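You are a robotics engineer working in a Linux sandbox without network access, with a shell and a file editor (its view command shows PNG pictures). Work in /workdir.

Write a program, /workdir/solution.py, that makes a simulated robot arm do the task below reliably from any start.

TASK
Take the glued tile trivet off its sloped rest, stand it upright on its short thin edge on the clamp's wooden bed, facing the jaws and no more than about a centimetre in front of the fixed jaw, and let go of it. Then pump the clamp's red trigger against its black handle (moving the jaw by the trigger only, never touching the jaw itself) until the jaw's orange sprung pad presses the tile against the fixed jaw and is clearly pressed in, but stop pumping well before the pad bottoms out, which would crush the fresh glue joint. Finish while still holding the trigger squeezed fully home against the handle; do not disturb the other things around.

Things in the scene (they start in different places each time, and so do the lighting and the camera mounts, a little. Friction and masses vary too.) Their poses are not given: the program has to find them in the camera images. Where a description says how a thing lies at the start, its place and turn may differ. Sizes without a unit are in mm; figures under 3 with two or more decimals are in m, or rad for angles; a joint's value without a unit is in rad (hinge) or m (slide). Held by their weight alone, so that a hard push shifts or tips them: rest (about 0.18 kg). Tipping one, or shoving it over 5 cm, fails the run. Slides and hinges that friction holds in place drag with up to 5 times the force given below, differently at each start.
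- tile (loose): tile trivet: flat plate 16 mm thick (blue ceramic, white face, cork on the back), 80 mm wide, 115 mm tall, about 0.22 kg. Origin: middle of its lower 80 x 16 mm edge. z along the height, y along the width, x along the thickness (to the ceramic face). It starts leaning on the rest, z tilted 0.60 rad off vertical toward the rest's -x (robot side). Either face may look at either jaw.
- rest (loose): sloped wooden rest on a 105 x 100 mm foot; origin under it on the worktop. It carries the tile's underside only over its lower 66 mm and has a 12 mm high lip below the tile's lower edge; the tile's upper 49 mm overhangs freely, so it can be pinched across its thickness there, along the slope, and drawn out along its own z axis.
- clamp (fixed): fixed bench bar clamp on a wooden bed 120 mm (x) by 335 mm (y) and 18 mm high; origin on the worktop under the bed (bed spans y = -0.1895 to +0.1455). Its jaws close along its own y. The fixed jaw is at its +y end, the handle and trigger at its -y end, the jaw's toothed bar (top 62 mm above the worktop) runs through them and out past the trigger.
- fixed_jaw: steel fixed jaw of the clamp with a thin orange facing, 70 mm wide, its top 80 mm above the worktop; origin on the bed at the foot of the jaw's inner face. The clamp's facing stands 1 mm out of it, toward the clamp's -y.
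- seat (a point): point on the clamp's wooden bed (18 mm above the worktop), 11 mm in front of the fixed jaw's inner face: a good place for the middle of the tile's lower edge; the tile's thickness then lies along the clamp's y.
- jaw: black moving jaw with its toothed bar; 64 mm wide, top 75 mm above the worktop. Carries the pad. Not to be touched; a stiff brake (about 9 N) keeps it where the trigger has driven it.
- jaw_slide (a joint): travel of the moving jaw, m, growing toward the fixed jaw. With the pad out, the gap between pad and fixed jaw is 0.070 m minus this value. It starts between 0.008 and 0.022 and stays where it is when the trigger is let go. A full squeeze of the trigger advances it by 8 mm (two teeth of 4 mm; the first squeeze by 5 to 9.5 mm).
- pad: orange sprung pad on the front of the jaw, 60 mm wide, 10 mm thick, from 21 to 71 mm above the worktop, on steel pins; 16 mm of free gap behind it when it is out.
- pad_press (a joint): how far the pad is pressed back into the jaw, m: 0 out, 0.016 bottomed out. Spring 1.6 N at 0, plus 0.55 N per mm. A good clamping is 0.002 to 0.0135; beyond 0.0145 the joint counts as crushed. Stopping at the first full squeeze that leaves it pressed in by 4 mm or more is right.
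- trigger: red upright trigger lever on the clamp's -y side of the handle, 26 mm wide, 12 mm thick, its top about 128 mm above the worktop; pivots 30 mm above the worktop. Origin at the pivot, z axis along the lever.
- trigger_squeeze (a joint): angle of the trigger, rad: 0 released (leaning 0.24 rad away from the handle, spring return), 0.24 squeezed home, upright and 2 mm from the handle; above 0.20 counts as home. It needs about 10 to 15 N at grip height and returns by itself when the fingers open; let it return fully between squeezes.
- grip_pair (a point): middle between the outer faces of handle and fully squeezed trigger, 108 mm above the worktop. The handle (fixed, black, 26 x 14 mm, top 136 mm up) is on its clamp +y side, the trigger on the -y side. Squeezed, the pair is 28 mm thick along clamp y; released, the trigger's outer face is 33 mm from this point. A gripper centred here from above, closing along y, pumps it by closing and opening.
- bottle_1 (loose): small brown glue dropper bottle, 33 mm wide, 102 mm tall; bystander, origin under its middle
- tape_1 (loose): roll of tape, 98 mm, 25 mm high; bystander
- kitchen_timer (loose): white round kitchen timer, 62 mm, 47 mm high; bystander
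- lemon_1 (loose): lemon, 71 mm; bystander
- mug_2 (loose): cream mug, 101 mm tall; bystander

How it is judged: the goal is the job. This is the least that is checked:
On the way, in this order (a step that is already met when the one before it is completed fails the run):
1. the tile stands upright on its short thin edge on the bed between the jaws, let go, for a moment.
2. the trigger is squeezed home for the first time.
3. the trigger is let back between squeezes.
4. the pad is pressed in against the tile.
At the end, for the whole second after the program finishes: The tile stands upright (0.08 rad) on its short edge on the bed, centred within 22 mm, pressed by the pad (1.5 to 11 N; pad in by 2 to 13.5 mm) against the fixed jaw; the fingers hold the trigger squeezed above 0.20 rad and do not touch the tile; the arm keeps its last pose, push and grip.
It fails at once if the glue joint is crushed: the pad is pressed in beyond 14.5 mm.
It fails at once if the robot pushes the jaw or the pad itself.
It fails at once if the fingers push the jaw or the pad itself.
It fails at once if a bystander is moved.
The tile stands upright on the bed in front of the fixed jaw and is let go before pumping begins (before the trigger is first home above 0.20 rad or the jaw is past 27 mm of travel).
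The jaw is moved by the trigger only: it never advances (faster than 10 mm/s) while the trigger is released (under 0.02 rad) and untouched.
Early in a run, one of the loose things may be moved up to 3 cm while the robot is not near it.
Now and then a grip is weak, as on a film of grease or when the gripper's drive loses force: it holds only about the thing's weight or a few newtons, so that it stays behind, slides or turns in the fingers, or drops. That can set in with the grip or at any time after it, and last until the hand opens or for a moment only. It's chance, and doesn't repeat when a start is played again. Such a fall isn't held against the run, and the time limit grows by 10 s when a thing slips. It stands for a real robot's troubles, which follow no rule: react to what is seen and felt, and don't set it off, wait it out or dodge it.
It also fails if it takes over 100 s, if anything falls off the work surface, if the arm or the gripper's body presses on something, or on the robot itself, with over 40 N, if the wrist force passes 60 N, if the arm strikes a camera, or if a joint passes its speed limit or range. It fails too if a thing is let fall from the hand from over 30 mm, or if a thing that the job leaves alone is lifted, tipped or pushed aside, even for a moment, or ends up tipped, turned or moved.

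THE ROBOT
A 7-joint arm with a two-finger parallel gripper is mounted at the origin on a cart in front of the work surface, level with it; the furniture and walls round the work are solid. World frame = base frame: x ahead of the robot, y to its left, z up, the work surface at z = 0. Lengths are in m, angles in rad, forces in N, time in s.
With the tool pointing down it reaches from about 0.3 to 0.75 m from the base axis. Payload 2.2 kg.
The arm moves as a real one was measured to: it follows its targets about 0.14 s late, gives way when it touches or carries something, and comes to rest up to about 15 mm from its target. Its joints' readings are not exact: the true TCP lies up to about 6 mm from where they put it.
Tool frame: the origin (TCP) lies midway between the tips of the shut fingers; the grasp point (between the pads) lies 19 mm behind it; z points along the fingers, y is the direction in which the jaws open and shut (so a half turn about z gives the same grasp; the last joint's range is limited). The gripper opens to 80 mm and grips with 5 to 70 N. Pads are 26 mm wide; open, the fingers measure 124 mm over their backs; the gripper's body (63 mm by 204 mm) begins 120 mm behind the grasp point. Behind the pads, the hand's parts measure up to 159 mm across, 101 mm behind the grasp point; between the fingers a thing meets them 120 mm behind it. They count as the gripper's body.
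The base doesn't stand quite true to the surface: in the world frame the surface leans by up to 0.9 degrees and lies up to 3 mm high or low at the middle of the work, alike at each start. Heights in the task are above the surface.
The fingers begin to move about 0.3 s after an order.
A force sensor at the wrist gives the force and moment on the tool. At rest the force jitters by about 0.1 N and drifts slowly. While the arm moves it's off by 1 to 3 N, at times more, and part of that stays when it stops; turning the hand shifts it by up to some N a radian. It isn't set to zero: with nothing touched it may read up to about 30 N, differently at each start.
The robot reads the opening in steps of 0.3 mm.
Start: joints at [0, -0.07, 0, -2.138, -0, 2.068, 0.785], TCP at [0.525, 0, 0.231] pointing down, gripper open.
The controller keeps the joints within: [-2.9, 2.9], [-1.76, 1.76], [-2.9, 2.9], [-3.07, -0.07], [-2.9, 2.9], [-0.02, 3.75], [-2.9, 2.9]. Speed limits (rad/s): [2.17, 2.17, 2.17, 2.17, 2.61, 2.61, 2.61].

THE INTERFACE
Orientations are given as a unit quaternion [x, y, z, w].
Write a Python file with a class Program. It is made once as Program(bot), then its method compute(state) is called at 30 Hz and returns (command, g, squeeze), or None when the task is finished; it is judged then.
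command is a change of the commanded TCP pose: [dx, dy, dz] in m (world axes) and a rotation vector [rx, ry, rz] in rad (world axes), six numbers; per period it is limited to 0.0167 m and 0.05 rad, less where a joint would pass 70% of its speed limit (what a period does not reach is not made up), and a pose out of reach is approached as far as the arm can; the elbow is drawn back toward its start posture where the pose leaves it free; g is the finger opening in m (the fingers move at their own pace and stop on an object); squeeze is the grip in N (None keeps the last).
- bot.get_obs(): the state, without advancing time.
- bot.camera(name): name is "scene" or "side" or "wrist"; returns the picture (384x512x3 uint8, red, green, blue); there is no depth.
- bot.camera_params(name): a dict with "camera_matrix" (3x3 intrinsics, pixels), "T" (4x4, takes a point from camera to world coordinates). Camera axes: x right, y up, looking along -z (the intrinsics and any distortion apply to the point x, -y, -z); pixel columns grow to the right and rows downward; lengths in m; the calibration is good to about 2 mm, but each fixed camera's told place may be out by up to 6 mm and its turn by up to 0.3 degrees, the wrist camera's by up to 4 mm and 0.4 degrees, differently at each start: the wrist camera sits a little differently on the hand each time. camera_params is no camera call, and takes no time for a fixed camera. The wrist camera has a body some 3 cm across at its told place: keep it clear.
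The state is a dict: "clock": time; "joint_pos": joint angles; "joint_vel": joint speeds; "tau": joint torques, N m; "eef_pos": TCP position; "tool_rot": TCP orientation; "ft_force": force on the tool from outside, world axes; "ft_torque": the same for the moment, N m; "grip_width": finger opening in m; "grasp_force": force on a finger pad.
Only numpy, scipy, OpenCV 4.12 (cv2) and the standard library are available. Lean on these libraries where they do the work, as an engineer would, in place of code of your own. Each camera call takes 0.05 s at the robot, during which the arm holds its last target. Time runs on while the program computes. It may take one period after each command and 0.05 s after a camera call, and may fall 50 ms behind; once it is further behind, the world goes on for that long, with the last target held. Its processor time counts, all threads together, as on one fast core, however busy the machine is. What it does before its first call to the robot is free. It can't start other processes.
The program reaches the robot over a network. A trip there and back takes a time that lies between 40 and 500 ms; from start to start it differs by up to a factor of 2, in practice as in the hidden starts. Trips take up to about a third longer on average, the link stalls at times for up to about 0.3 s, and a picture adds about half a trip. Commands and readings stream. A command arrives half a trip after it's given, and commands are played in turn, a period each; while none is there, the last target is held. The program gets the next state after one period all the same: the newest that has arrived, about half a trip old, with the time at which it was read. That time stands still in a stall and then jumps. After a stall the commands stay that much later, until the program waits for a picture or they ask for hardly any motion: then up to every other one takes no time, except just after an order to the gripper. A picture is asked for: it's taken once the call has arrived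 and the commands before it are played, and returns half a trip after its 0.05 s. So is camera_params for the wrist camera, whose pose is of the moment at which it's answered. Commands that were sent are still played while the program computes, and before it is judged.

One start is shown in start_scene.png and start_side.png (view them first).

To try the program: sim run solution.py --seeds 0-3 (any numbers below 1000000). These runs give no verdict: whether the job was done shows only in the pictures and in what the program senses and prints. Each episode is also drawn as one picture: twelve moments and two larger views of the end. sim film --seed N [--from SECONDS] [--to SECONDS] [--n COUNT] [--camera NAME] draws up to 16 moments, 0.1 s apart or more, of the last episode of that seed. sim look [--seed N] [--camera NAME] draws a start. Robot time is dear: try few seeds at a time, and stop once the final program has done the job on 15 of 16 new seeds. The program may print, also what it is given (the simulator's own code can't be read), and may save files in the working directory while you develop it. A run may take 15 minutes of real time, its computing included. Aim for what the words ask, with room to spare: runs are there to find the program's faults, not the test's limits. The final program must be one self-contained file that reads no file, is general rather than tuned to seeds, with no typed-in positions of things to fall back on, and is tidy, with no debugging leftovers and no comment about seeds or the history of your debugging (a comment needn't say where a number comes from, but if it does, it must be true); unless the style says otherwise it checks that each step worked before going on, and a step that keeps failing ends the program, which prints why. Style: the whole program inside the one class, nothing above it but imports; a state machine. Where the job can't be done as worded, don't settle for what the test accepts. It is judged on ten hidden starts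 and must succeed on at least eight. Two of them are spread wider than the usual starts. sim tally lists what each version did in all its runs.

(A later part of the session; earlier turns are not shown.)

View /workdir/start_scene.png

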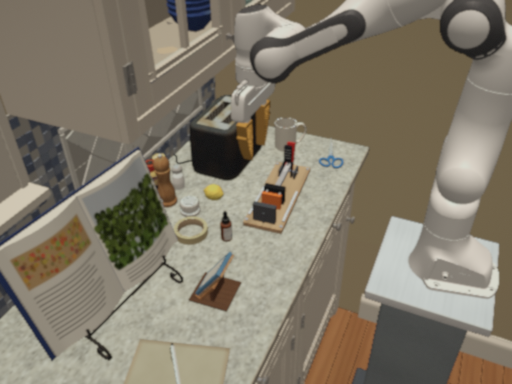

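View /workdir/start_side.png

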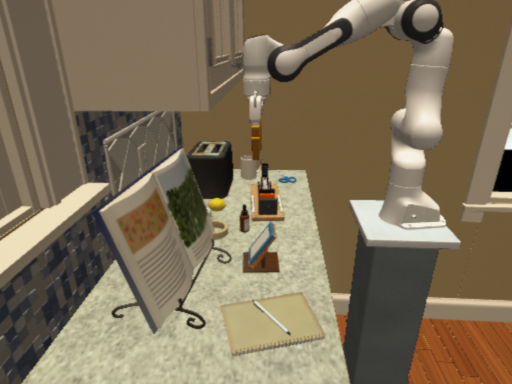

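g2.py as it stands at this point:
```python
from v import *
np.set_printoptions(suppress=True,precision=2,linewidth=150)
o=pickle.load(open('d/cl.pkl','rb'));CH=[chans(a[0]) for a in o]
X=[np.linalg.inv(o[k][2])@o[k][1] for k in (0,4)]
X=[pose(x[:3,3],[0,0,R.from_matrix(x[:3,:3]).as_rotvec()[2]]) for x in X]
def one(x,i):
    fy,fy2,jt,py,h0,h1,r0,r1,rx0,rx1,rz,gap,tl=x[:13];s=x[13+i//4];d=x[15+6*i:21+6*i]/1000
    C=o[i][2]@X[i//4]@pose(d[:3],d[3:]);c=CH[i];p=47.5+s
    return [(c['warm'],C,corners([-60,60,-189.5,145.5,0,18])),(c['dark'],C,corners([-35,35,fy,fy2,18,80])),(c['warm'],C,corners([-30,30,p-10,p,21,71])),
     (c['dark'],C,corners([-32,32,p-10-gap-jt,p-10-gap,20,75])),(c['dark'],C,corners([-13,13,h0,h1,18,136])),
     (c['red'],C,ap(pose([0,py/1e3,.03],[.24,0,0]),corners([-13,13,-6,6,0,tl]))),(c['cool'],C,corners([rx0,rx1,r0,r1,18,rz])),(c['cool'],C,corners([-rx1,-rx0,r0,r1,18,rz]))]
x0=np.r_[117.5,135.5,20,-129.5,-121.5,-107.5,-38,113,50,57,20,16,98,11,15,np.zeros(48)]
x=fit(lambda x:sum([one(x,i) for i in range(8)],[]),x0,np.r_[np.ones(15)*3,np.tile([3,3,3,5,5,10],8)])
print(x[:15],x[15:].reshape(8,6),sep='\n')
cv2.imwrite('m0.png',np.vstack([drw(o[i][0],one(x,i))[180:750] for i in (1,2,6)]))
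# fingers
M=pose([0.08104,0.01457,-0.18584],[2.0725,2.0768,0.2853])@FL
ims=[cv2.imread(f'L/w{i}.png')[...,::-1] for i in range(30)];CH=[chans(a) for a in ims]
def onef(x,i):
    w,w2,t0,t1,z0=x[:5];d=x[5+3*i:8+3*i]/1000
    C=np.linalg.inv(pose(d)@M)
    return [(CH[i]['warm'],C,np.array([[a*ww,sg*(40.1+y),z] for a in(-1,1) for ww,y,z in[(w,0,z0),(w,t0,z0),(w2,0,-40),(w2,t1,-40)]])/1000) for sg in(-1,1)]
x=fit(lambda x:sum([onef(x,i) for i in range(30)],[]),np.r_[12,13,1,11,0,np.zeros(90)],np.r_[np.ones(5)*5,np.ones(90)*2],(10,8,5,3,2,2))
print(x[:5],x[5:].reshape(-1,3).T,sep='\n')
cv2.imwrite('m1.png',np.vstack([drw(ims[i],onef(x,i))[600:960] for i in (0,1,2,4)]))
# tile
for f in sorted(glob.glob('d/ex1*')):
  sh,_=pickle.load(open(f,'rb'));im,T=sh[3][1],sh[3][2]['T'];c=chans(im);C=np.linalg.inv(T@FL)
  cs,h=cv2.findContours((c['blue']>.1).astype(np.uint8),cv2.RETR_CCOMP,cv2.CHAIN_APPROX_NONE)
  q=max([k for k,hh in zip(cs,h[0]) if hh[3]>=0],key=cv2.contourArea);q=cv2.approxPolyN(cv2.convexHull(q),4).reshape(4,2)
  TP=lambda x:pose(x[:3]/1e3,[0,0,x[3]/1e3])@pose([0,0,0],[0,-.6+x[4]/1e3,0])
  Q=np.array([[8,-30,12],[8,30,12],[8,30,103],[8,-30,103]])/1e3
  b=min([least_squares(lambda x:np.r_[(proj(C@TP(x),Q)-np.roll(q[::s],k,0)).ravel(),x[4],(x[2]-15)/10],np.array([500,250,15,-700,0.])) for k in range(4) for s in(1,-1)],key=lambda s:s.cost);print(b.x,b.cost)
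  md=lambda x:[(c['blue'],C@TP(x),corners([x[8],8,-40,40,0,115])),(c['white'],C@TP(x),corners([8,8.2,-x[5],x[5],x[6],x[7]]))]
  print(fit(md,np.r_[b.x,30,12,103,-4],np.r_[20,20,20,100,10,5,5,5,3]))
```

```bash
cd /workdir; sed -i 's/^def one(x,i):/X[1]=X[1]@pose([0,.014,0])\ndef one(x,i):/; s/p-10-gap,20,75/p-10-gap,tl,75/; s/-6,6,0,tl/-6,6,0,100/; s/20,16,98,11,15/20,16,20,11,9/; s/135.5,20/131.5,20/' g2.py; sed -n '1,/^# fingers/p' g2.py > g3.py; python3 g3.py
cat > solution.py <<'E'
import itertools
from collections import deque
from types import SimpleNamespace

import cv2
import numpy as np
from scipy.optimize import least_squares
from scipy.spatial import ConvexHull
from scipy.spatial.transform import Rotation


class Program:
    """Stands the tile in the clamp and pumps the clamp shut.

    A state machine: each state is a generator that yields one command per
    period and returns the next state. Things are located by fitting the
    outlines of simple solids to wrist camera pictures. Poses are 4x4 matrices;
    lengths are in m, except for the arguments of box(), which are in mm.
    """

    DT = 1 / 30
    MAX_TRIES = 4

    # Clamp, in its own frame.
    BED_TOP = 0.018
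    BED_MIDDLE_Y = -0.022
    FIXED_JAW_Y = 0.1175
    FIXED_JAW_TOP = 0.080
    GRIP_PAIR_Y = -0.1215
    PUMP_HEIGHT = 0.092
    SEAT_Y = FIXED_JAW_Y - 0.013
    SLIDE_AT_CONTACT = 0.0535
    ENOUGH_PRESS = 0.004
    HOME_WIDTH = 0.0305

    # Tile.
    TILE_HEIGHT = 0.115
    REST_LEAN = 0.60
    GRASP_DEPTH = 0.040

    # Gripper.
    OPEN = 0.080
    TILE_OPEN = 0.056
    TILE_SQUEEZE = 45
    TRIGGER_SQUEEZE = 45

    def __init__(self, bot):
        cv2.setNumThreads(1)
        self.bot = bot
        self.obs = bot.get_obs()
        self.start = self.tool()
        self.goal = self.start.copy()      # where the tool should be
        self.sent = self.start.copy()      # where it has been told to be
        self.trim = np.zeros(6)            # offset that makes up for sag and friction
        self.trail = deque([self.goal], maxlen=60)
        self.forces = deque(maxlen=5)
        self.opening, self.squeeze = self.OPEN, self.TILE_SQUEEZE

        camera = bot.camera_params("wrist")
        self.K = np.asarray(camera["camera_matrix"])
        self.mount = np.linalg.inv(self.start) @ camera["T"] @ np.diag([1, -1, -1, 1])
        self.lag = 0.45

        self.clamp = self.tile = self.in_hand = None
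        self.slide = 0.0
        self.tries = {}
        self.state = self.find_clamp
        self.steps = self.state()

    def compute(self, state):
        self.obs = state
        self.forces.append(state["ft_force"])
        while self.state is not None:
            try:
                return next(self.steps)
            except StopIteration as finished:
                self.state = finished.value
                if self.state is not None:
                    self.steps = self.state()
        return None

    def retry(self, state, reason):
        """Go on with `state`, unless the same thing has gone wrong too often."""
        self.tries[reason] = self.tries.get(reason, 0) + 1
        if self.tries[reason] >= self.MAX_TRIES:
            return self.give_up(reason)
        print(f"Trying again: {reason}.")
        return state

    def give_up(self, reason):
        print(f"Stopped: {reason}.")
        return None

    # ------------------------------------------------------------------ states

    def find_clamp(self):
        for station in self.sweep(-0.11, -0.22, 0.0, 0.15):
            yield from self.travel(station)
            view = yield from self.look()
            if self.calibrate_mount(view) and self.detect_clamp(view):
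                return self.find_tile
        return self.give_up("the clamp is not in sight")

    def find_tile(self):
        self.opening = self.OPEN
        for station in self.sweep(0.18, 0.30, 0.05, -0.15):
            yield from self.travel(station)
            view = yield from self.look()
            if self.detect_tile(view):
                return self.reach_tile
        return self.give_up("the tile is not in sight")

    def reach_tile(self):
        self.opening = self.TILE_OPEN
        standoff = self.pose([0, 0, -self.GRASP_DEPTH - 0.025])
        yield from self.travel(self.tile_grasp() @ standoff)
        view = yield from self.look()
        if not self.track_tile(view, reach=0.036):
            return self.retry(self.find_tile, "the tile is not where it was seen")
        yield from self.creep(self.tile_grasp() @ standoff)
        yield from self.creep(self.tile_grasp())
        yield from self.settle(0.0012)
        return self.grip_tile

    def grip_tile(self):
        yield from self.look()
        yield from self.close_fingers(self.TILE_SQUEEZE)
        self.in_hand = np.linalg.inv(self.tile_grasp()) @ self.tile
        yield from self.look()
        yield from self.creep(self.goal @ self.pose([0, 0.003, -0.03]))
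        return self.carry_tile

    def carry_tile(self):
        yield from self.travel(self.goal @ self.pose([0, 0.005, -0.07]))
        yield from self.travel(self.holding_pose(self.SEAT_Y - 0.010, self.FIXED_JAW_TOP + 0.025))
        view = yield from self.look()
        self.track_held_tile(view)
        self.track_clamp(view, self.tool() @ self.in_hand)
        return self.stand_tile

    def stand_tile(self):
        yield from self.creep(self.holding_pose(self.SEAT_Y - 0.006, self.BED_TOP + 0.012))
        yield from self.creep(self.holding_pose(self.SEAT_Y, self.BED_TOP + 0.008))
        yield from self.settle(0.0015)
        view = yield from self.look()
        self.track_held_tile(view)
        self.track_clamp(view, self.tool() @ self.in_hand)
        base = self.force()[2]
        yield from self.creep(self.holding_pose(self.SEAT_Y, self.BED_TOP - 0.015), speed=0.01,
                              until=lambda: self.force()[2] - base > 3.0)
        yield from self.wait(0.5)
        yield from self.open_fingers(self.TILE_OPEN)
        self.opening = self.OPEN
        yield from self.creep(self.goal @ self.pose([0, 0, -0.08]), speed=0.1)
        return self.check_tile

    def check_tile(self):
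        yield from self.travel(self.over_clamp(-0.02, -0.03, 0.175))
        view = yield from self.look()
        self.tile = self.clamp @ self.pose([0, self.SEAT_Y, self.BED_TOP], [0, 0, -np.pi / 2])
        self.track_clamp(view, self.tile)
        self.track_tile(view, 0.02, self.clamp_parts(self.clamp)[3:] + self.jaw_parts(self.clamp, self.slide))
        return self.reach_trigger

    def reach_trigger(self):
        yield from self.travel(self.over_clamp(0, self.GRIP_PAIR_Y - 0.010, 0.160))
        view = yield from self.look()
        self.track_clamp(view, self.tile)
        yield from self.creep(self.over_clamp(0, self.GRIP_PAIR_Y - 0.008, self.PUMP_HEIGHT))
        yield from self.creep(self.over_clamp(0, self.GRIP_PAIR_Y - 0.001, self.PUMP_HEIGHT))
        yield from self.settle(0.0015)
        view = yield from self.look()
        self.track_clamp(view, self.tile)
        return self.squeeze_trigger

    def squeeze_trigger(self):
        yield from self.close_fingers(self.TRIGGER_SQUEEZE)
        view = yield from self.look()
        self.track_clamp(view, self.tile)
        if self.slide - self.SLIDE_AT_CONTACT >= self.ENOUGH_PRESS or self.obs["clock"] > 95:
            return None
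        yield from self.open_fingers(self.OPEN)
        return self.squeeze_trigger

    # -------------------------------------------------------------- tool poses

    def sweep(self, *sideways):
        """Viewing poses along the worktop, relative to the arm's start."""
        return [self.pose([-0.09, y, 0.02]) @ self.start for y in sideways]

    def over_clamp(self, x, y, z):
        return self.clamp @ self.pose([x, y, z], [np.pi, 0, 0])

    def tile_grasp(self):
        """Pinch across the thickness at the top, tool y out of the ceramic face."""
        grasp = self.pose([0, 0, self.TILE_HEIGHT - self.GRASP_DEPTH])
        grasp[:3, :3] = [[0, 1, 0], [1, 0, 0], [0, 0, -1]]
        return self.tile @ grasp

    def holding_pose(self, y, z):
        """Tool pose that holds the tile upright with its foot at the clamp's (0, y, z)."""
        return self.clamp @ self.pose([0, y, z], [0, 0, -np.pi / 2]) @ np.linalg.inv(self.in_hand)

    # ------------------------------------------------------------------ motion

    def tool(self):
        return self.pose(self.obs["eef_pos"], Rotation.from_quat(self.obs["tool_rot"]).as_rotvec())

    def force(self):
        return np.mean(self.forces, axis=0)

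    def command(self):
        target = self.shifted(self.goal, self.trim)
        step = self.difference(target, self.sent)
        step /= max(1, np.linalg.norm(step[:3]) / 0.016, np.linalg.norm(step[3:]) / 0.048)
        self.sent = self.shifted(self.sent, step)
        self.trail.append(self.goal)
        return step, self.opening, self.squeeze

    def error(self):
        """Tracking error against the goal that the arm has had time to answer."""
        back = min(len(self.trail), round(self.lag / self.DT))
        return self.difference(self.trail[-back], self.tool())

    def wait(self, seconds, until=lambda: False):
        for _ in range(round(seconds / self.DT)):
            if until():
                return True
            yield self.command()
        return until()

    def ease(self, seconds):
        u = np.linspace(0, 1, max(2, round(seconds / self.DT)) + 1)[1:]
        return u * u * (3 - 2 * u)

    def travel(self, target, speed=0.18):
        """Quick move through free space."""
        origin, trim = self.goal, self.trim
        way = self.difference(target, origin)
        for u in self.ease(0.3 + max(np.linalg.norm(way[:3]) / speed, np.linalg.norm(way[3:]) / 0.8)):
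            self.goal, self.trim = self.shifted(origin, u * way), (1 - u) * trim
            yield self.command()

    def creep(self, target, speed=0.05, until=lambda: False):
        """Slow straight move that steers out sideways error. True if `until` stopped it."""
        origin = self.goal
        way = self.difference(target, origin)
        length = np.linalg.norm(way[:3])
        along = np.r_[way[:3] / max(length, 1e-6), 0, 0, 0]
        for u in self.ease(0.1 + max(length / speed, np.linalg.norm(way[3:]) / 0.4)):
            if until():
                return True
            error = self.error()
            self.steer(error - along * (along @ error))
            self.goal = self.shifted(origin, u * way)
            yield self.command()
        return until()

    def steer(self, error):
        limit = np.repeat([0.02, 0.06], 3)
        self.trim = np.clip(self.trim + error * self.DT * 0.7 / self.lag, -limit, limit)

    def settle(self, tolerance, seconds=3.0):
        for _ in range(round(seconds / self.DT)):
            left = self.difference(self.goal, self.tool())
            if np.linalg.norm(left[:3]) < tolerance and np.linalg.norm(left[3:]) < 0.015:
                return True
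            self.steer(self.error())
            yield self.command()
        return False

    def close_fingers(self, squeeze):
        self.opening, self.squeeze = 0.0, squeeze
        start = self.obs["grip_width"]
        width, since = start, self.obs["clock"]
        for _ in range(round(3.5 / self.DT)):
            yield self.command()
            if abs(self.obs["grip_width"] - width) > 0.0004:
                width, since = self.obs["grip_width"], self.obs["clock"]
            elif width < start - 0.002 and self.obs["clock"] - since > 0.25:
                return

    def open_fingers(self, width):
        self.opening = width
        return (yield from self.wait(3.0, lambda: self.obs["grip_width"] > width - 0.002))

    # ------------------------------------------------------------------ models
    # A part is (colour channel in which it is brighter than its surroundings,
    # the eight corners of a convex solid in the world).

    def box(self, pose, x, y, z):
        return self.apply(pose, np.array(list(itertools.product(x, y, z))) / 1000)

    def clamp_parts(self, clamp):
        angle = np.clip((self.obs["grip_width"] - 0.028) / 0.1, 0, 0.24)
        pivot = clamp @ self.pose([0, self.GRIP_PAIR_Y - 0.008, 0.030], [angle, 0, 0])
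        return [("warm", self.box(clamp, (-60, 60), (-189.5, 145.5), (0, 18))),     # bed
                ("cool", self.box(clamp, (50, 57), (-38.5, 113), (18, 19))),        # steel strips
                ("cool", self.box(clamp, (-57, -50), (-38.5, 113), (18, 19))),
                ("dark", self.box(clamp, (-35, 35), (117.5, 131.5), (18, 80))),     # fixed jaw
                ("dark", self.box(clamp, (-13, 13), (-121.5, -107.5), (18, 136))),  # handle
                ("red", self.box(pivot, (-13, 13), (-6, 6), (0, 100)))]             # trigger

    def jaw_parts(self, clamp, slide):
        pad_face = clamp @ self.pose([0, self.FIXED_JAW_Y - 0.070 + slide, 0])
        return [("warm", self.box(pad_face, (-30, 30), (-10, 0), (21, 71))),
                ("dark", self.box(pad_face, (-32, 32), (-48, -28), (20, 75)))]

    def tile_parts(self, tile):
        return [("blue", self.box(tile, (-2, 8), (-40, 40), (0, 115))),
                ("pale", self.box(tile, (8, 8.2), (-29.6, 29.6), (10.8, 104.2)))]

    def tile_body(self, tile):
        return [("blue", self.box(tile, (-8, 8), (-40, 40), (0, 115)))]

    def finger_parts(self, view, length):
        wedge = [(12.8, 0, -5), (12.8, 0.1, -5), (14, 0, -length), (14, 0.46 * (length - 5), -length)]
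        return [("warm", self.apply(view.tool, np.array(
            [[edge * x, side * (500 * view.width + y), z] for edge in (-1, 1) for x, y, z in wedge]) / 1000))
            for side in (-1, 1)]

    # -------------------------------------------------------------- perception

    def look(self):
        """Take a wrist picture with the arm at rest and split it into colour channels."""
        yield from self.wait(1.0, lambda: len(self.trail) > 9 and self.trail[-9] is self.goal)
        image = self.bot.camera("wrist")
        self.obs = self.bot.get_obs()
        self.trail.extend([self.goal] * round(self.lag / self.DT))
        return self.make_view(image)

    def make_view(self, image):
        if not hasattr(self, "white"):
            self.white = np.median(image[:220:4, ::4].reshape(-1, 3), axis=0).astype(np.float32)
        r, g, b = cv2.split(image.astype(np.float32) / self.white)
        total = r + g + b + 0.15
        warm = (r - b) / total
        channels = {"warm": warm, "cool": -warm, "blue": np.maximum(-warm, 0), "red": (r - g) / total,
                    "dark": -0.7 * np.sqrt(np.maximum(r, g)), "pale": 0.7 * np.sqrt(r)}
        return SimpleNamespace(channels=channels, tool=self.tool(), width=self.obs["grip_width"])

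    def calibrate_mount(self, view):
        """Correct the camera's place on the hand from where the fingertips appear."""
        fingers = self.finger_parts(view, 40)
        shift = self.scan(view, fingers, [], view.tool, (0.008, 0.008, 0))
        fix, share = self.fit(view, self.moved(shift, fingers), [], view.tool, [0.003] * 3 + [0] * 3)
        if share < 0.35:
            return False
        self.mount = np.linalg.inv(fix @ shift @ view.tool) @ view.tool @ self.mount
        return True

    def detect_clamp(self, view):
        """Try every bed-sized patch of light wood, both ways round."""
        fingers = self.finger_parts(view, 125)
        warm = view.channels["warm"]
        wood = ((warm > 0.08) & (warm < 0.3)).astype(np.uint8)
        wood[cv2.morphologyEx(wood, cv2.MORPH_OPEN, np.ones((3, 3))) == 0] = 0
        wood = cv2.morphologyEx(wood, cv2.MORPH_CLOSE, np.ones((9, 9)))
        best = 0.55
        for contour in cv2.findContours(wood, cv2.RETR_EXTERNAL, cv2.CHAIN_APPROX_SIMPLE)[0]:
            if cv2.contourArea(contour) < 4000:
                continue
            points = self.on_plane(view, contour[:, 0], self.BED_TOP)
            centre, size, degrees = cv2.minAreaRect(points[:, :2].astype(np.float32))
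            if not (0.08 < min(size) < 0.16 and 0.27 < max(size) < 0.40):
                continue
            yaw = np.radians(degrees if size[0] < size[1] else degrees - 90)
            for turn in (yaw, yaw + np.pi):
                clamp = self.pose([*centre, 0], [0, 0, turn]) @ self.pose([0, -self.BED_MIDDLE_Y, 0])
                clamp = self.scan(view, self.clamp_parts(clamp), fingers, clamp, (0.015, 0.03, 0)) @ clamp
                fix, share = self.fit(view, self.clamp_parts(clamp), fingers, clamp,
                                      [0.01, 0.01, 0.003, 0.005, 0.005, 0.05])
                if share > best:
                    best, self.clamp = share, fix @ clamp
        if self.clamp is None:
            return False
        self.slide = 0.015
        return self.track_clamp(view, None)

    def track_clamp(self, view, tile):
        others = self.finger_parts(view, 125) + ([] if tile is None else self.tile_body(tile))
        jaw = self.jaw_parts(self.clamp, self.slide)
        frame = self.clamp.copy()
        fix, share = self.fit(view, self.clamp_parts(self.clamp), others + jaw, frame,
                              [0.003, 0.003, 0.002, 0.002, 0.002, 0.004])
        if share < 0.5:
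            return False
        self.clamp = fix @ self.clamp
        others += self.clamp_parts(self.clamp)[3:]
        others += [("cool", self.box(self.clamp, (-7, 7), (-100, 1000 * self.slide), (50, 62)))]
        jaw = self.jaw_parts(self.clamp, self.slide)
        shift = self.scan(view, jaw, others, self.clamp, (0, 0.014, 0))
        fix, share = self.fit(view, self.moved(shift, jaw), others, self.clamp, [0, 0.003, 0, 0, 0, 0])
        self.slide += (np.linalg.inv(self.clamp) @ fix @ shift @ self.clamp)[1, 3]
        return True

    def detect_tile(self, view):
        """Find the white panel inside its blue frame and fit the tile to it."""
        fingers = self.finger_parts(view, 125)
        blue = (view.channels["blue"] > 0.07).astype(np.uint8)
        contours, tree = cv2.findContours(blue, cv2.RETR_CCOMP, cv2.CHAIN_APPROX_SIMPLE)
        panel = self.tile_parts(np.eye(4))[1][1][[0, 1, 3, 2]]
        best, found = 0.7, None
        for index, contour in enumerate(contours):
            if tree[0, index, 3] < 0 or cv2.contourArea(contour) < 600:
                continue
            quad = cv2.approxPolyN(cv2.convexHull(contour), 4).reshape(4, 2).astype(float)
            for order, first in itertools.product((1, -1), range(4)):
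                _, turn, place = cv2.solvePnP(panel, np.roll(quad[::order], first, axis=0), self.K, None,
                                              flags=cv2.SOLVEPNP_SQPNP)
                tile = view.tool @ self.mount @ self.pose(place.ravel(), turn.ravel())
                facing = tile[:3, 0] @ ((view.tool @ self.mount)[:3, 3] - tile[:3, 3]) > 0
                if not facing or tile[2, 2] < 0 or abs(tile[2, 3]) > 0.07:
                    continue
                fix, share = self.fit(view, self.tile_parts(tile), fingers, tile, [0.03] * 3 + [0.2] * 3)
                if share > best:
                    best, found = share, fix @ tile
        if found is not None:
            self.tile = found
        return found is not None

    def track_tile(self, view, reach, others=()):
        others = self.finger_parts(view, 125) + list(others)
        tile = self.scan(view, self.tile_parts(self.tile), others, np.eye(4), (reach, reach, 0)) @ self.tile
        fix, share = self.fit(view, self.tile_parts(tile), others, self.pose(tile[:3, 3]),
                              [0.005, 0.005, 0.001, 0.004, 0.004, 0.03])
        if share < 0.55:
            return False
        self.tile = fix @ tile
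        return True

    def track_held_tile(self, view):
        tile = view.tool @ self.in_hand
        fix, share = self.fit(view, self.tile_parts(tile)[:1], self.finger_parts(view, 125),
                              view.tool @ self.pose([0, 0, -0.019]), [0.0005, 0.0005, 0.005, 0.003, 0.05, 0.003])
        self.in_hand = np.linalg.inv(view.tool) @ fix @ tile
        return share > 0.5

    # --------------------------------------------------------- outline fitting

    def project(self, view, points):
        pixels = self.apply(np.linalg.inv(view.tool @ self.mount), points) @ self.K.T
        return pixels[..., :2] / np.maximum(pixels[..., 2:], 1e-3)

    def on_plane(self, view, pixels, height):
        camera = view.tool @ self.mount
        rays = np.c_[pixels, np.ones(len(pixels))] @ np.linalg.inv(self.K).T @ camera[:3, :3].T
        return camera[:3, 3] + rays * (height - camera[2, 3]) / rays[:, 2:]

    def outline(self, view, parts, others):
        """Visible silhouette points of the parts: (channel, world points, outward image normals)."""
        eye = (view.tool @ self.mount)[:3, 3]
        solids = [ConvexHull(corners).equations for _, corners in parts + others]
        result = []
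        for index, (channel, corners) in enumerate(parts):
            pixels = self.project(view, corners)
            hull = cv2.convexHull(pixels.astype(np.float32), returnPoints=False).ravel()
            points, normals = [np.empty((0, 3))], [np.empty((0, 2))]
            for i, j in zip(hull, np.roll(hull, -1)):
                du, dv = pixels[j] - pixels[i]
                length = np.hypot(du, dv)
                if length > 6:
                    t = np.linspace(2.5 / length, 1 - 2.5 / length, int(min(length / 2, 30)))
                    points.append(corners[i] + t[:, None] * (corners[j] - corners[i]))
                    normals.append(np.tile([dv / length, -du / length], (len(t), 1)))
            points, normals = np.vstack(points), np.vstack(normals)
            pixels = self.project(view, points)
            seen = np.all((pixels > 4) & (pixels < np.array(view.channels[channel].shape[::-1]) - 5), axis=1)
            for other, planes in enumerate(solids):
                if other != index:
                    seen &= ~self.hidden(eye, points, planes, 0.0015 if other >= len(parts) else -0.0003)
            if seen.any():
                result.append((channel, points[seen], normals[seen]))
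        return result

    @staticmethod
    def hidden(eye, points, planes, margin):
        """Which lines of sight cross the convex solid, grown by `margin`."""
        rate = (points - eye) @ planes[:, :3].T + 1e-12
        crossing = (margin - planes[:, :3] @ eye - planes[:, 3]) / rate
        enter = np.where(rate < 0, crossing, 0).max(axis=1, initial=0)
        leave = np.where(rate > 0, crossing, 1).min(axis=1, initial=1)
        return enter < leave

    @staticmethod
    def contrast(view, channel, pixels, normals):
        """Drop of the channel across an edge, from inside to outside."""
        inside, outside = (cv2.remap(view.channels[channel], (pixels + side * normals).astype(np.float32), None,
                                     cv2.INTER_LINEAR, borderMode=cv2.BORDER_REPLICATE) for side in (-1, 1))
        return inside - outside

    def scan(self, view, parts, others, frame, reach):
        """The shift, within `reach` along the frame's axes, that lays the outline on most edges."""
        axes = [np.linspace(-r, r, 2 * round(r / 0.002) + 1) for r in reach]
        shifts = np.array(list(itertools.product(*axes))) @ frame[:3, :3].T
        score = -np.linalg.norm(shifts, axis=1)
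        for channel, points, normals in self.outline(view, parts, others):
            pixels = self.project(view, points[::2] + shifts[:, None])
            score += np.clip(self.contrast(view, channel, pixels, 2 * normals[::2]), 0, 0.2).sum(axis=1)
        return self.pose(shifts[score.argmax()])

    def fit(self, view, parts, others, frame, spread):
        """Rigid correction that snaps the outline to the picture, and the share of it that fits.

        `spread` is the expected size of the correction along and about the frame's axes.
        """
        to_frame = np.linalg.inv(frame)

        def correction(x):
            return frame @ self.pose(*np.split(x * spread, 2)) @ to_frame

        def misses(x):
            return np.sum((self.project(view, self.apply(correction(x), points)) - edges) * normals, axis=1)

        x = np.zeros(6)
        for radius in (7, 4, 2.5, 2):
            offsets = np.arange(-radius, radius + 0.01, 0.25)
            found, count = [np.empty((0, 7))], 0
            for channel, points, normals in self.outline(view, self.moved(correction(x), parts), others):
                pixels = self.project(view, points) + offsets[:, None, None] * normals
                drop = cv2.GaussianBlur(self.contrast(view, channel, pixels, normals), (1, 7), 0)
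                edges = pixels[drop.argmax(axis=0), np.arange(len(points))]
                found.append(np.c_[points, normals, edges][drop.max(axis=0) > 0.035])
                count += len(points)
            points, normals, edges = np.split(np.vstack(found), [3, 5], axis=1)
            if len(points) < 12:
                return np.eye(4), 0.0
            points = self.apply(np.linalg.inv(correction(x)), points)
            for _ in range(2):
                weights = 1 / np.hypot(1, misses(x) / (radius / 4))
                x = least_squares(lambda x: np.r_[weights * misses(x), x], x, max_nfev=3).x
        return correction(x), np.sum(np.abs(misses(x)) < 1.2) / count

    # ---------------------------------------------------------------- geometry

    @staticmethod
    def pose(place, turn=(0, 0, 0)):
        matrix = np.eye(4)
        matrix[:3, :3] = cv2.Rodrigues(np.array(turn, float))[0]
        matrix[:3, 3] = place
        return matrix

    @staticmethod
    def apply(pose, points):
        return points @ pose[:3, :3].T + pose[:3, 3]

    def moved(self, pose, parts):
        return [(channel, self.apply(pose, corners)) for channel, corners in parts]

    @staticmethod
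    def difference(a, b):
        """Translation and rotation vector, in world axes, that take pose b to pose a."""
        return np.r_[a[:3, 3] - b[:3, 3], Rotation.from_matrix(a[:3, :3] @ b[:3, :3].T).as_rotvec()]

    def shifted(self, pose, change):
        result = self.pose(pose[:3, 3] + change[:3], change[3:])
        result[:3, :3] = result[:3, :3] @ pose[:3, :3]
        return result
E
cat > tail.py <<'E'


import pickle,time,sys,os
np.set_printoptions(suppress=True,precision=1,linewidth=170)
Base=Program
class Program(Base):
    def __init__(s,bot):
        s.log=[];s.shots=[];s.last=None;s.txt=[]
        super().__init__(bot); s.tag='%d'%(abs(s.obs['ft_force'][0])*1e4); print('tag',s.tag)
    def say(s,*a): s.txt.append('%5.1f '%s.obs['clock']+' '.join(map(str,a)))
    def v6(s,T): return s.difference(T,np.eye(4))*1000
    def dump(s):
        pickle.dump((s.shots,s.log),open(f'd/r{s.tag}.pkl','wb')); open(f'd/r{s.tag}.txt','w').write('\n'.join(s.txt)+'\n')
    def compute(s,st):
        try: r=super().compute(st)
        except Exception: s.dump(); raise
        n=s.state.__name__ if s.state else None
        if n!=s.last: s.say('==',n,'w',round(st['grip_width']*1e3,1),'F',round(st['grasp_force'],1),'err',s.difference(s.goal,s.tool())*1e3); s.last=n
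        s.log.append((dict(st),s.goal,s.trim.copy(),n,s.opening))
        if r is None or (st['clock']>97 and len(s.log)%30==0): s.dump()
        return r
    def make_view(s,im):
        v=super().make_view(im); s.shots.append(dict(im=im,obs=dict(s.obs),pts=[],state=s.state.__name__,mem={k:getattr(s,k) for k in('clamp','tile','in_hand','slide','mount','white','K')})); s.say('shot',len(s.shots)-1,'err',s.difference(s.goal,s.tool())*1e3,'w',round(v.width*1e3,1),'F',round(s.obs['grasp_force'],1),s.obs['ft_force']); return v
    def fit(s,view,parts,others,frame,spread):
        t=time.process_time();fix,sh=super().fit(view,parts,others,frame,spread)
        s.say('   fit',sys._getframe(1).f_code.co_name,round(sh,2),s.v6(np.linalg.inv(frame)@fix@frame),'%dms'%((time.process_time()-t)*1e3))
        s.shots[-1]['pts'].append((sh,[s.project(view,p) for _,p,_ in s.outline(view,s.moved(fix,parts),others)]))
        return fix,sh
    def calibrate_mount(s,v):
        m=s.mount;r=super().calibrate_mount(v);s.say(' mount',s.difference(s.mount,m)*1e3);return r
    def track_clamp(s,*a,**k):
        r=super().track_clamp(*a,**k);s.say(' clamp',r,s.v6(s.clamp),'slide %.2f'%(s.slide*1e3));return r
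    def tl(s,T): return T[:3,3]*1e3,Rotation.from_matrix(T[:3,:3]).as_euler('ZYX')*1e3
    def detect_tile(s,*a,**k):
        r=super().detect_tile(*a,**k);s.say(' tile',r,*(s.tl(s.tile) if r else ()));return r
    def track_tile(s,*a,**k):
        r=super().track_tile(*a,**k);s.say(' tile',r,*s.tl(s.tile),'in clamp',*s.tl(np.linalg.inv(s.clamp)@s.tile));return r
    def track_held_tile(s,*a,**k):
        r=super().track_held_tile(*a,**k);s.say(' held',r,s.in_hand[:3,3]*1e3,s.in_hand[:3,2]*1e3);return r
E
cat > run.sh <<'E'
cat solution.py tail.py $2 > dev.py; sim run dev.py --seeds $1 | tee out.txt | grep -v "printed:\|drawn"
awk '/^seed .*: /{s=$2; sub(":","",s)} /^ *tag /{print s,$2}' out.txt | while read s t; do mv d/r$t.pkl d/s$s.pkl; mv d/r$t.txt d/s$s.txt; done
E
cat > show.py <<'E'
import sys,pickle,cv2,numpy as np
sh,_=pickle.load(open(f'd/s{sys.argv[1]}.pkl','rb'));ids=[int(a) for a in sys.argv[2:]] or range(len(sh));n=len(ids)
c=2 if n<=6 else 3 if n<=12 else 4;f=1600/c/512;o=[]
for i in ids:
    im=cv2.resize(sh[i]['im'][...,::-1],None,fx=f,fy=f,interpolation=cv2.INTER_CUBIC)
    for q,pp in sh[i]['pts']:
        for p in pp:
            for u in (p+.5)*f-.5: cv2.circle(im,tuple((u*16).astype(int)),10,(0,255,0) if q>.55 else (255,0,255),-1,cv2.LINE_AA,4)
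    cv2.putText(im,f"{i} {sh[i]['state']} {sh[i]['obs']['clock']:.1f}",(5,18),0,.6,(0,0,255),2);o.append(im)
while len(o)%c:o.append(o[0]*0)
cv2.imwrite('m0.png',np.vstack([np.hstack(o[i:i+c]) for i in range(0,len(o),c)]))
E
bash run.sh 2; cat d/s2.txt; python3 show.py 2
```

View /workdir/m0.png

```text
res 0.2418445210011411 3565
[ 116.95  131.14   19.93 -129.44 -121.25 -107.79  -40.51  112.02   50.11   57.03   19.1    18.28   20.15   10.9     8.09]
[[-0.39  0.01 -1.    1.22 -2.4  -0.  ]
 [ 0.9   1.25 -1.36  1.44 -4.69  1.26]
 [ 0.6   0.76 -0.63  0.56 -2.88 -0.02]
 [-0.99 -2.41 -1.21 -0.36 -3.38 -0.37]
 [-0.18  0.25 -0.06  1.38 -4.64 -0.14]
 [ 1.01  1.68  0.03  6.95 -3.72 -0.94]
 [ 0.39  1.28 -0.19  1.84 -2.68 -0.18]
 [ 3.33  0.51  0.42  0.29 -3.24  0.05]]
seed 2: ran (59.5 s, 1.08 s of it while the program computed)
  peaks (forces smoothed over 0.04 s; joint_speed as a share of its limit): {'wrist_N': 8.8, 'joint_speed': 0.35}
    tag 1775
1 run
  0.1 == find_clamp w 80.4 F 0.0 err [-0.2 -0.3  0.1 -0.  -0.  -0. ]
  2.1 shot 0 err [ -7.8  -4.    3.7 -13.6  -3.7  13.6] w 80.1 F 0.0 [ 0.  -1.7 -6.3]
  2.1    fit calibrate_mount 0.56 [-1.4 -1.   3.2 -0.  -0.  -0. ] 20ms
  2.1  mount [ 1.4 -1.  -3.2 -0.   0.  -0. ]
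  2.1    fit detect_clamp 0.91 [-1.4  0.3 -1.8  1.6 -2.4 -0.2] 31ms
  2.1    fit detect_clamp 0.34 [0.5 1.7 3.2 1.8 3.3 2.9] 27ms
  2.1    fit track_clamp 0.91 [ 0.   0.  -0.1  0.2 -0.4 -0. ] 31ms
  2.1    fit track_clamp 0.91 [-0.   1.7 -0.   0.  -0.  -0. ] 19ms
  2.1  clamp True [ 459.3  -35.    -1.9    1.5   -2.9 -174.7] slide 12.67
  2.1 == find_tile w 80.1 F 0.0 err [ -7.8  -3.7   3.7 -13.6  -3.7  13.6]
  5.0 shot 1 err [  4.2   6.2   2.3   7.6  -0.4 -13.5] w 80.1 F 0.0 [ 0.  -1.7 -6.3]
  5.0    fit detect_tile 1.0 [-5.3  0.6 -6.3 -5.2 -0.1 11.2] 19ms
  5.0    fit detect_tile 0.39 [ -3.9   1.7  -7.3  17.1 -12.1 -18.2] 19ms
  5.0  tile True [549.5 196.7  14. ] [-592.6 -606.8    6.9]
  5.0 == reach_tile w 80.1 F 0.0 err [  4.2   6.2   2.2   7.   -0.8 -12.5]
  7.6 shot 2 err [  0.7   1.8   0.9   2.2 -15.9   3.7] w 55.9 F 0.0 [-0.5 -1.2 -6.1]
  7.6    fit track_tile 0.66 [ -0.4  -2.    0.1  -2.   -4.2 -14.5] 19ms
  7.6  tile True [553.1 188.7  14.1] [-607.6 -611.4    7.8] in clamp [ 53.5 236.7  15.5] [-430.9 -609.7    4.4]
 12.9 shot 3 err [-3.5 -1.4  0.7  1.4  8.8  0. ] w 55.9 F 0.0 [-0.3 -1.5 -6. ]
 12.9 == grip_tile w 55.9 F 0.0 err [-3.5 -1.4  0.7  1.4  8.8  0. ]
 14.8 shot 4 err [-3.2 -1.6  0.9  0.8  9.  -0.3] w 13.9 F 45.0 [-0.1 -1.2 -6.9]
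 15.5 == carry_tile w 13.9 F 45.0 err [-13.8   5.4  27.3  -2.   -0.9   0.3]
 19.0 shot 5 err [-0.9  2.  12.4 19.1 -3.6  4.5] w 13.9 F 45.0 [-0.1 -1.1 -8.5]
 19.0    fit track_held_tile 0.84 [-0.4  0.1 -6.7  0.1 -3.5  1.3] 19ms
 19.0  held True [-0.7  0.1 68.3] [    3.5     0.1 -1000. ]
 19.0    fit track_clamp 0.69 [0.5 0.6 3.  0.2 1.4 2.8] 35ms
 19.0    fit track_clamp 0.93 [ 0.   1.6 -0.   0.  -0.   0. ] 23ms
 19.0  clamp True [ 459.9  -34.5    1.1    1.9   -1.6 -171.9] slide 12.24
 19.0 == stand_tile w 13.9 F 45.0 err [-0.9  2.  12.3 19.1 -3.6  4.5]
 24.6 shot 6 err [-2.1 -0.8  0.5 -2.2  5.1  4.5] w 13.9 F 45.0 [-0.2 -1.8 -8. ]
 24.6    fit track_held_tile 0.84 [-0.2  0.1 -1.2  0.6  3.8  0.7] 19ms
 24.6  held True [-0.6  0.2 67.1] [   -0.3     0.7 -1000. ]
 24.6    fit track_clamp 0.72 [ 0.5 -0.7  0.8  0.6 -0.5 -1.6] 35ms
 24.6    fit track_clamp 0.94 [ 0.   0.4  0.  -0.  -0.  -0. ] 19ms
 24.6  clamp True [ 460.2  -35.3    1.9    2.4   -2.1 -173.5] slide 12.60
 29.6 == check_tile w 77.5 F 0.0 err [-4.5 -1.6 50.2 -0.7 -0.   5.4]
 31.7 shot 7 err [-8.7 -3.9  5.7 -9.4 -4.7 14.7] w 80.1 F 0.0 [-0.1 -1.5 -6.2]
 31.7    fit track_clamp 0.79 [ 0.2 -0.5 -2.5 -2.  -0.4 -2.1] 31ms
 31.7    fit track_clamp 0.92 [ 0.  -0.3  0.   0.  -0.  -0. ] 19ms
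 31.7  clamp True [ 460.3  -35.8   -0.6    0.4   -2.3 -175.6] slide 12.26
 31.7    fit track_tile 0.99 [  0.2   1.   -3.    6.2  -2.2 -12.2] 23ms
 31.7  tile True [480.4  68.6  17.1] [-1756.6     9.1     2.9] in clamp [  1.6 106.3  17.6] [-1581.      8.4     0.7]
 31.7 == reach_trigger w 80.1 F 0.0 err [-8.7 -4.3  5.7 -9.4 -4.7 14.7]
 33.6 shot 8 err [  4.2  -7.3   1.  -10.1  -0.2  11.2] w 80.1 F 0.0 [-0.3 -1.4 -6.2]
 33.6    fit track_clamp 0.78 [ 0.7  1.1 -0.4  0.5 -0.4  2.4] 35ms
 33.6    fit track_clamp 0.87 [ 0.  -1.1 -0.   0.  -0.   0. ] 23ms
 33.6  clamp True [ 461.2  -34.9   -1.     0.9   -2.8 -173.3] slide 13.12
 39.0 shot 9 err [-0.3 -1.5 -2.3 -5.9  3.7  4.4] w 80.1 F 0.0 [-0.1 -1.3 -6.1]
 39.0    fit track_clamp 0.75 [-0.9 -0.2 -1.8  0.9 -1.4 -2.6] 35ms
 39.0    fit track_clamp 0.95 [ 0.  -0.9  0.   0.   0.   0. ] 23ms
 39.0  clamp True [ 460.3  -34.9   -2.8    1.7   -4.3 -175.9] slide 14.23
 39.0 == squeeze_trigger w 80.1 F 0.0 err [-0.3 -1.5 -2.3 -5.9  3.7  4.4]
 41.1 shot 10 err [  0.1  -0.6  -3.9  -2.5   3.3 -11.2] w 25.8 F 45.0 [ 0.8 -0.7 -6.9]
 41.1    fit track_clamp 0.8 [ 0.9 -0.   2.   1.   1.5  1.4] 35ms
 41.1    fit track_clamp 0.94 [ 0. -1.  0.  0. -0. -0.] 19ms
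 41.1  clamp True [ 461.2  -35.1   -0.8    2.8   -2.8 -174.5] slide 21.20
 44.6 shot 11 err [  0.8  -0.7  -5.   -2.1   2.5 -12.6] w 25.8 F 45.0 [ 0.5  0.4 -6. ]
 44.6    fit track_clamp 0.8 [0.1 0.1 0.4 0.9 1.4 0.2] 39ms
 44.6    fit track_clamp 0.97 [-0.  -0.4  0.  -0.  -0.   0. ] 19ms
 44.6  clamp True [ 461.3  -35.    -0.4    3.8   -1.6 -174.2] slide 28.84
 47.9 shot 12 err [  1.8  -0.9  -5.9  -2.2   1.3 -13. ] w 25.8 F 45.0 [-0.1  0.7 -5.2]
 47.9    fit track_clamp 0.82 [ 0.   0.   0.2  0.8  1.2 -0.2] 35ms
 47.9    fit track_clamp 1.0 [-0.  -0.4  0.   0.   0.   0. ] 20ms
 47.9  clamp True [ 461.3  -35.    -0.2    4.6   -0.5 -174.4] slide 36.49
 51.2 shot 13 err [  2.7  -1.   -6.6  -2.4   0.  -13.3] w 25.6 F 45.0 [-0.3  1.  -4.8]
 51.2    fit track_clamp 0.82 [ 0.  -0.  -0.1  0.4  0.8 -0.3] 35ms
 51.2    fit track_clamp 1.0 [ 0.   0.1  0.  -0.  -0.   0. ] 19ms
 51.2  clamp True [ 461.3  -35.    -0.3    5.1    0.3 -174.7] slide 44.61
 54.6 shot 14 err [  3.5  -1.2  -7.2  -2.5  -1.  -13.6] w 25.6 F 45.0 [-0.7  1.2 -3.7]
 54.6    fit track_clamp 0.82 [ 0.   0.   0.2  0.1  0.3 -0.1] 39ms
 54.6    fit track_clamp 1.0 [ 0.  -0.4  0.   0.  -0.   0. ] 23ms
 54.6  clamp True [ 461.3  -35.    -0.1    5.2    0.6 -174.9] slide 52.23
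 57.9 shot 15 err [  4.3  -1.3  -7.9  -2.6  -1.9 -13.9] w 25.6 F 45.0 [-0.7  1.3 -4.1]
 57.9    fit track_clamp 0.82 [ 0.   0.   0.  -0.2  0.3 -0.1] 40ms
 57.9    fit track_clamp 1.0 [-0.  -0.2 -0.  -0.  -0.   0. ] 15ms
 57.9  clamp True [ 461.3  -35.    -0.1    5.1    0.9 -175. ] slide 59.98
 57.9 == None w 25.6 F 45.0 err [  4.3  -1.3  -7.9  -2.6  -1.9 -13.9]
```

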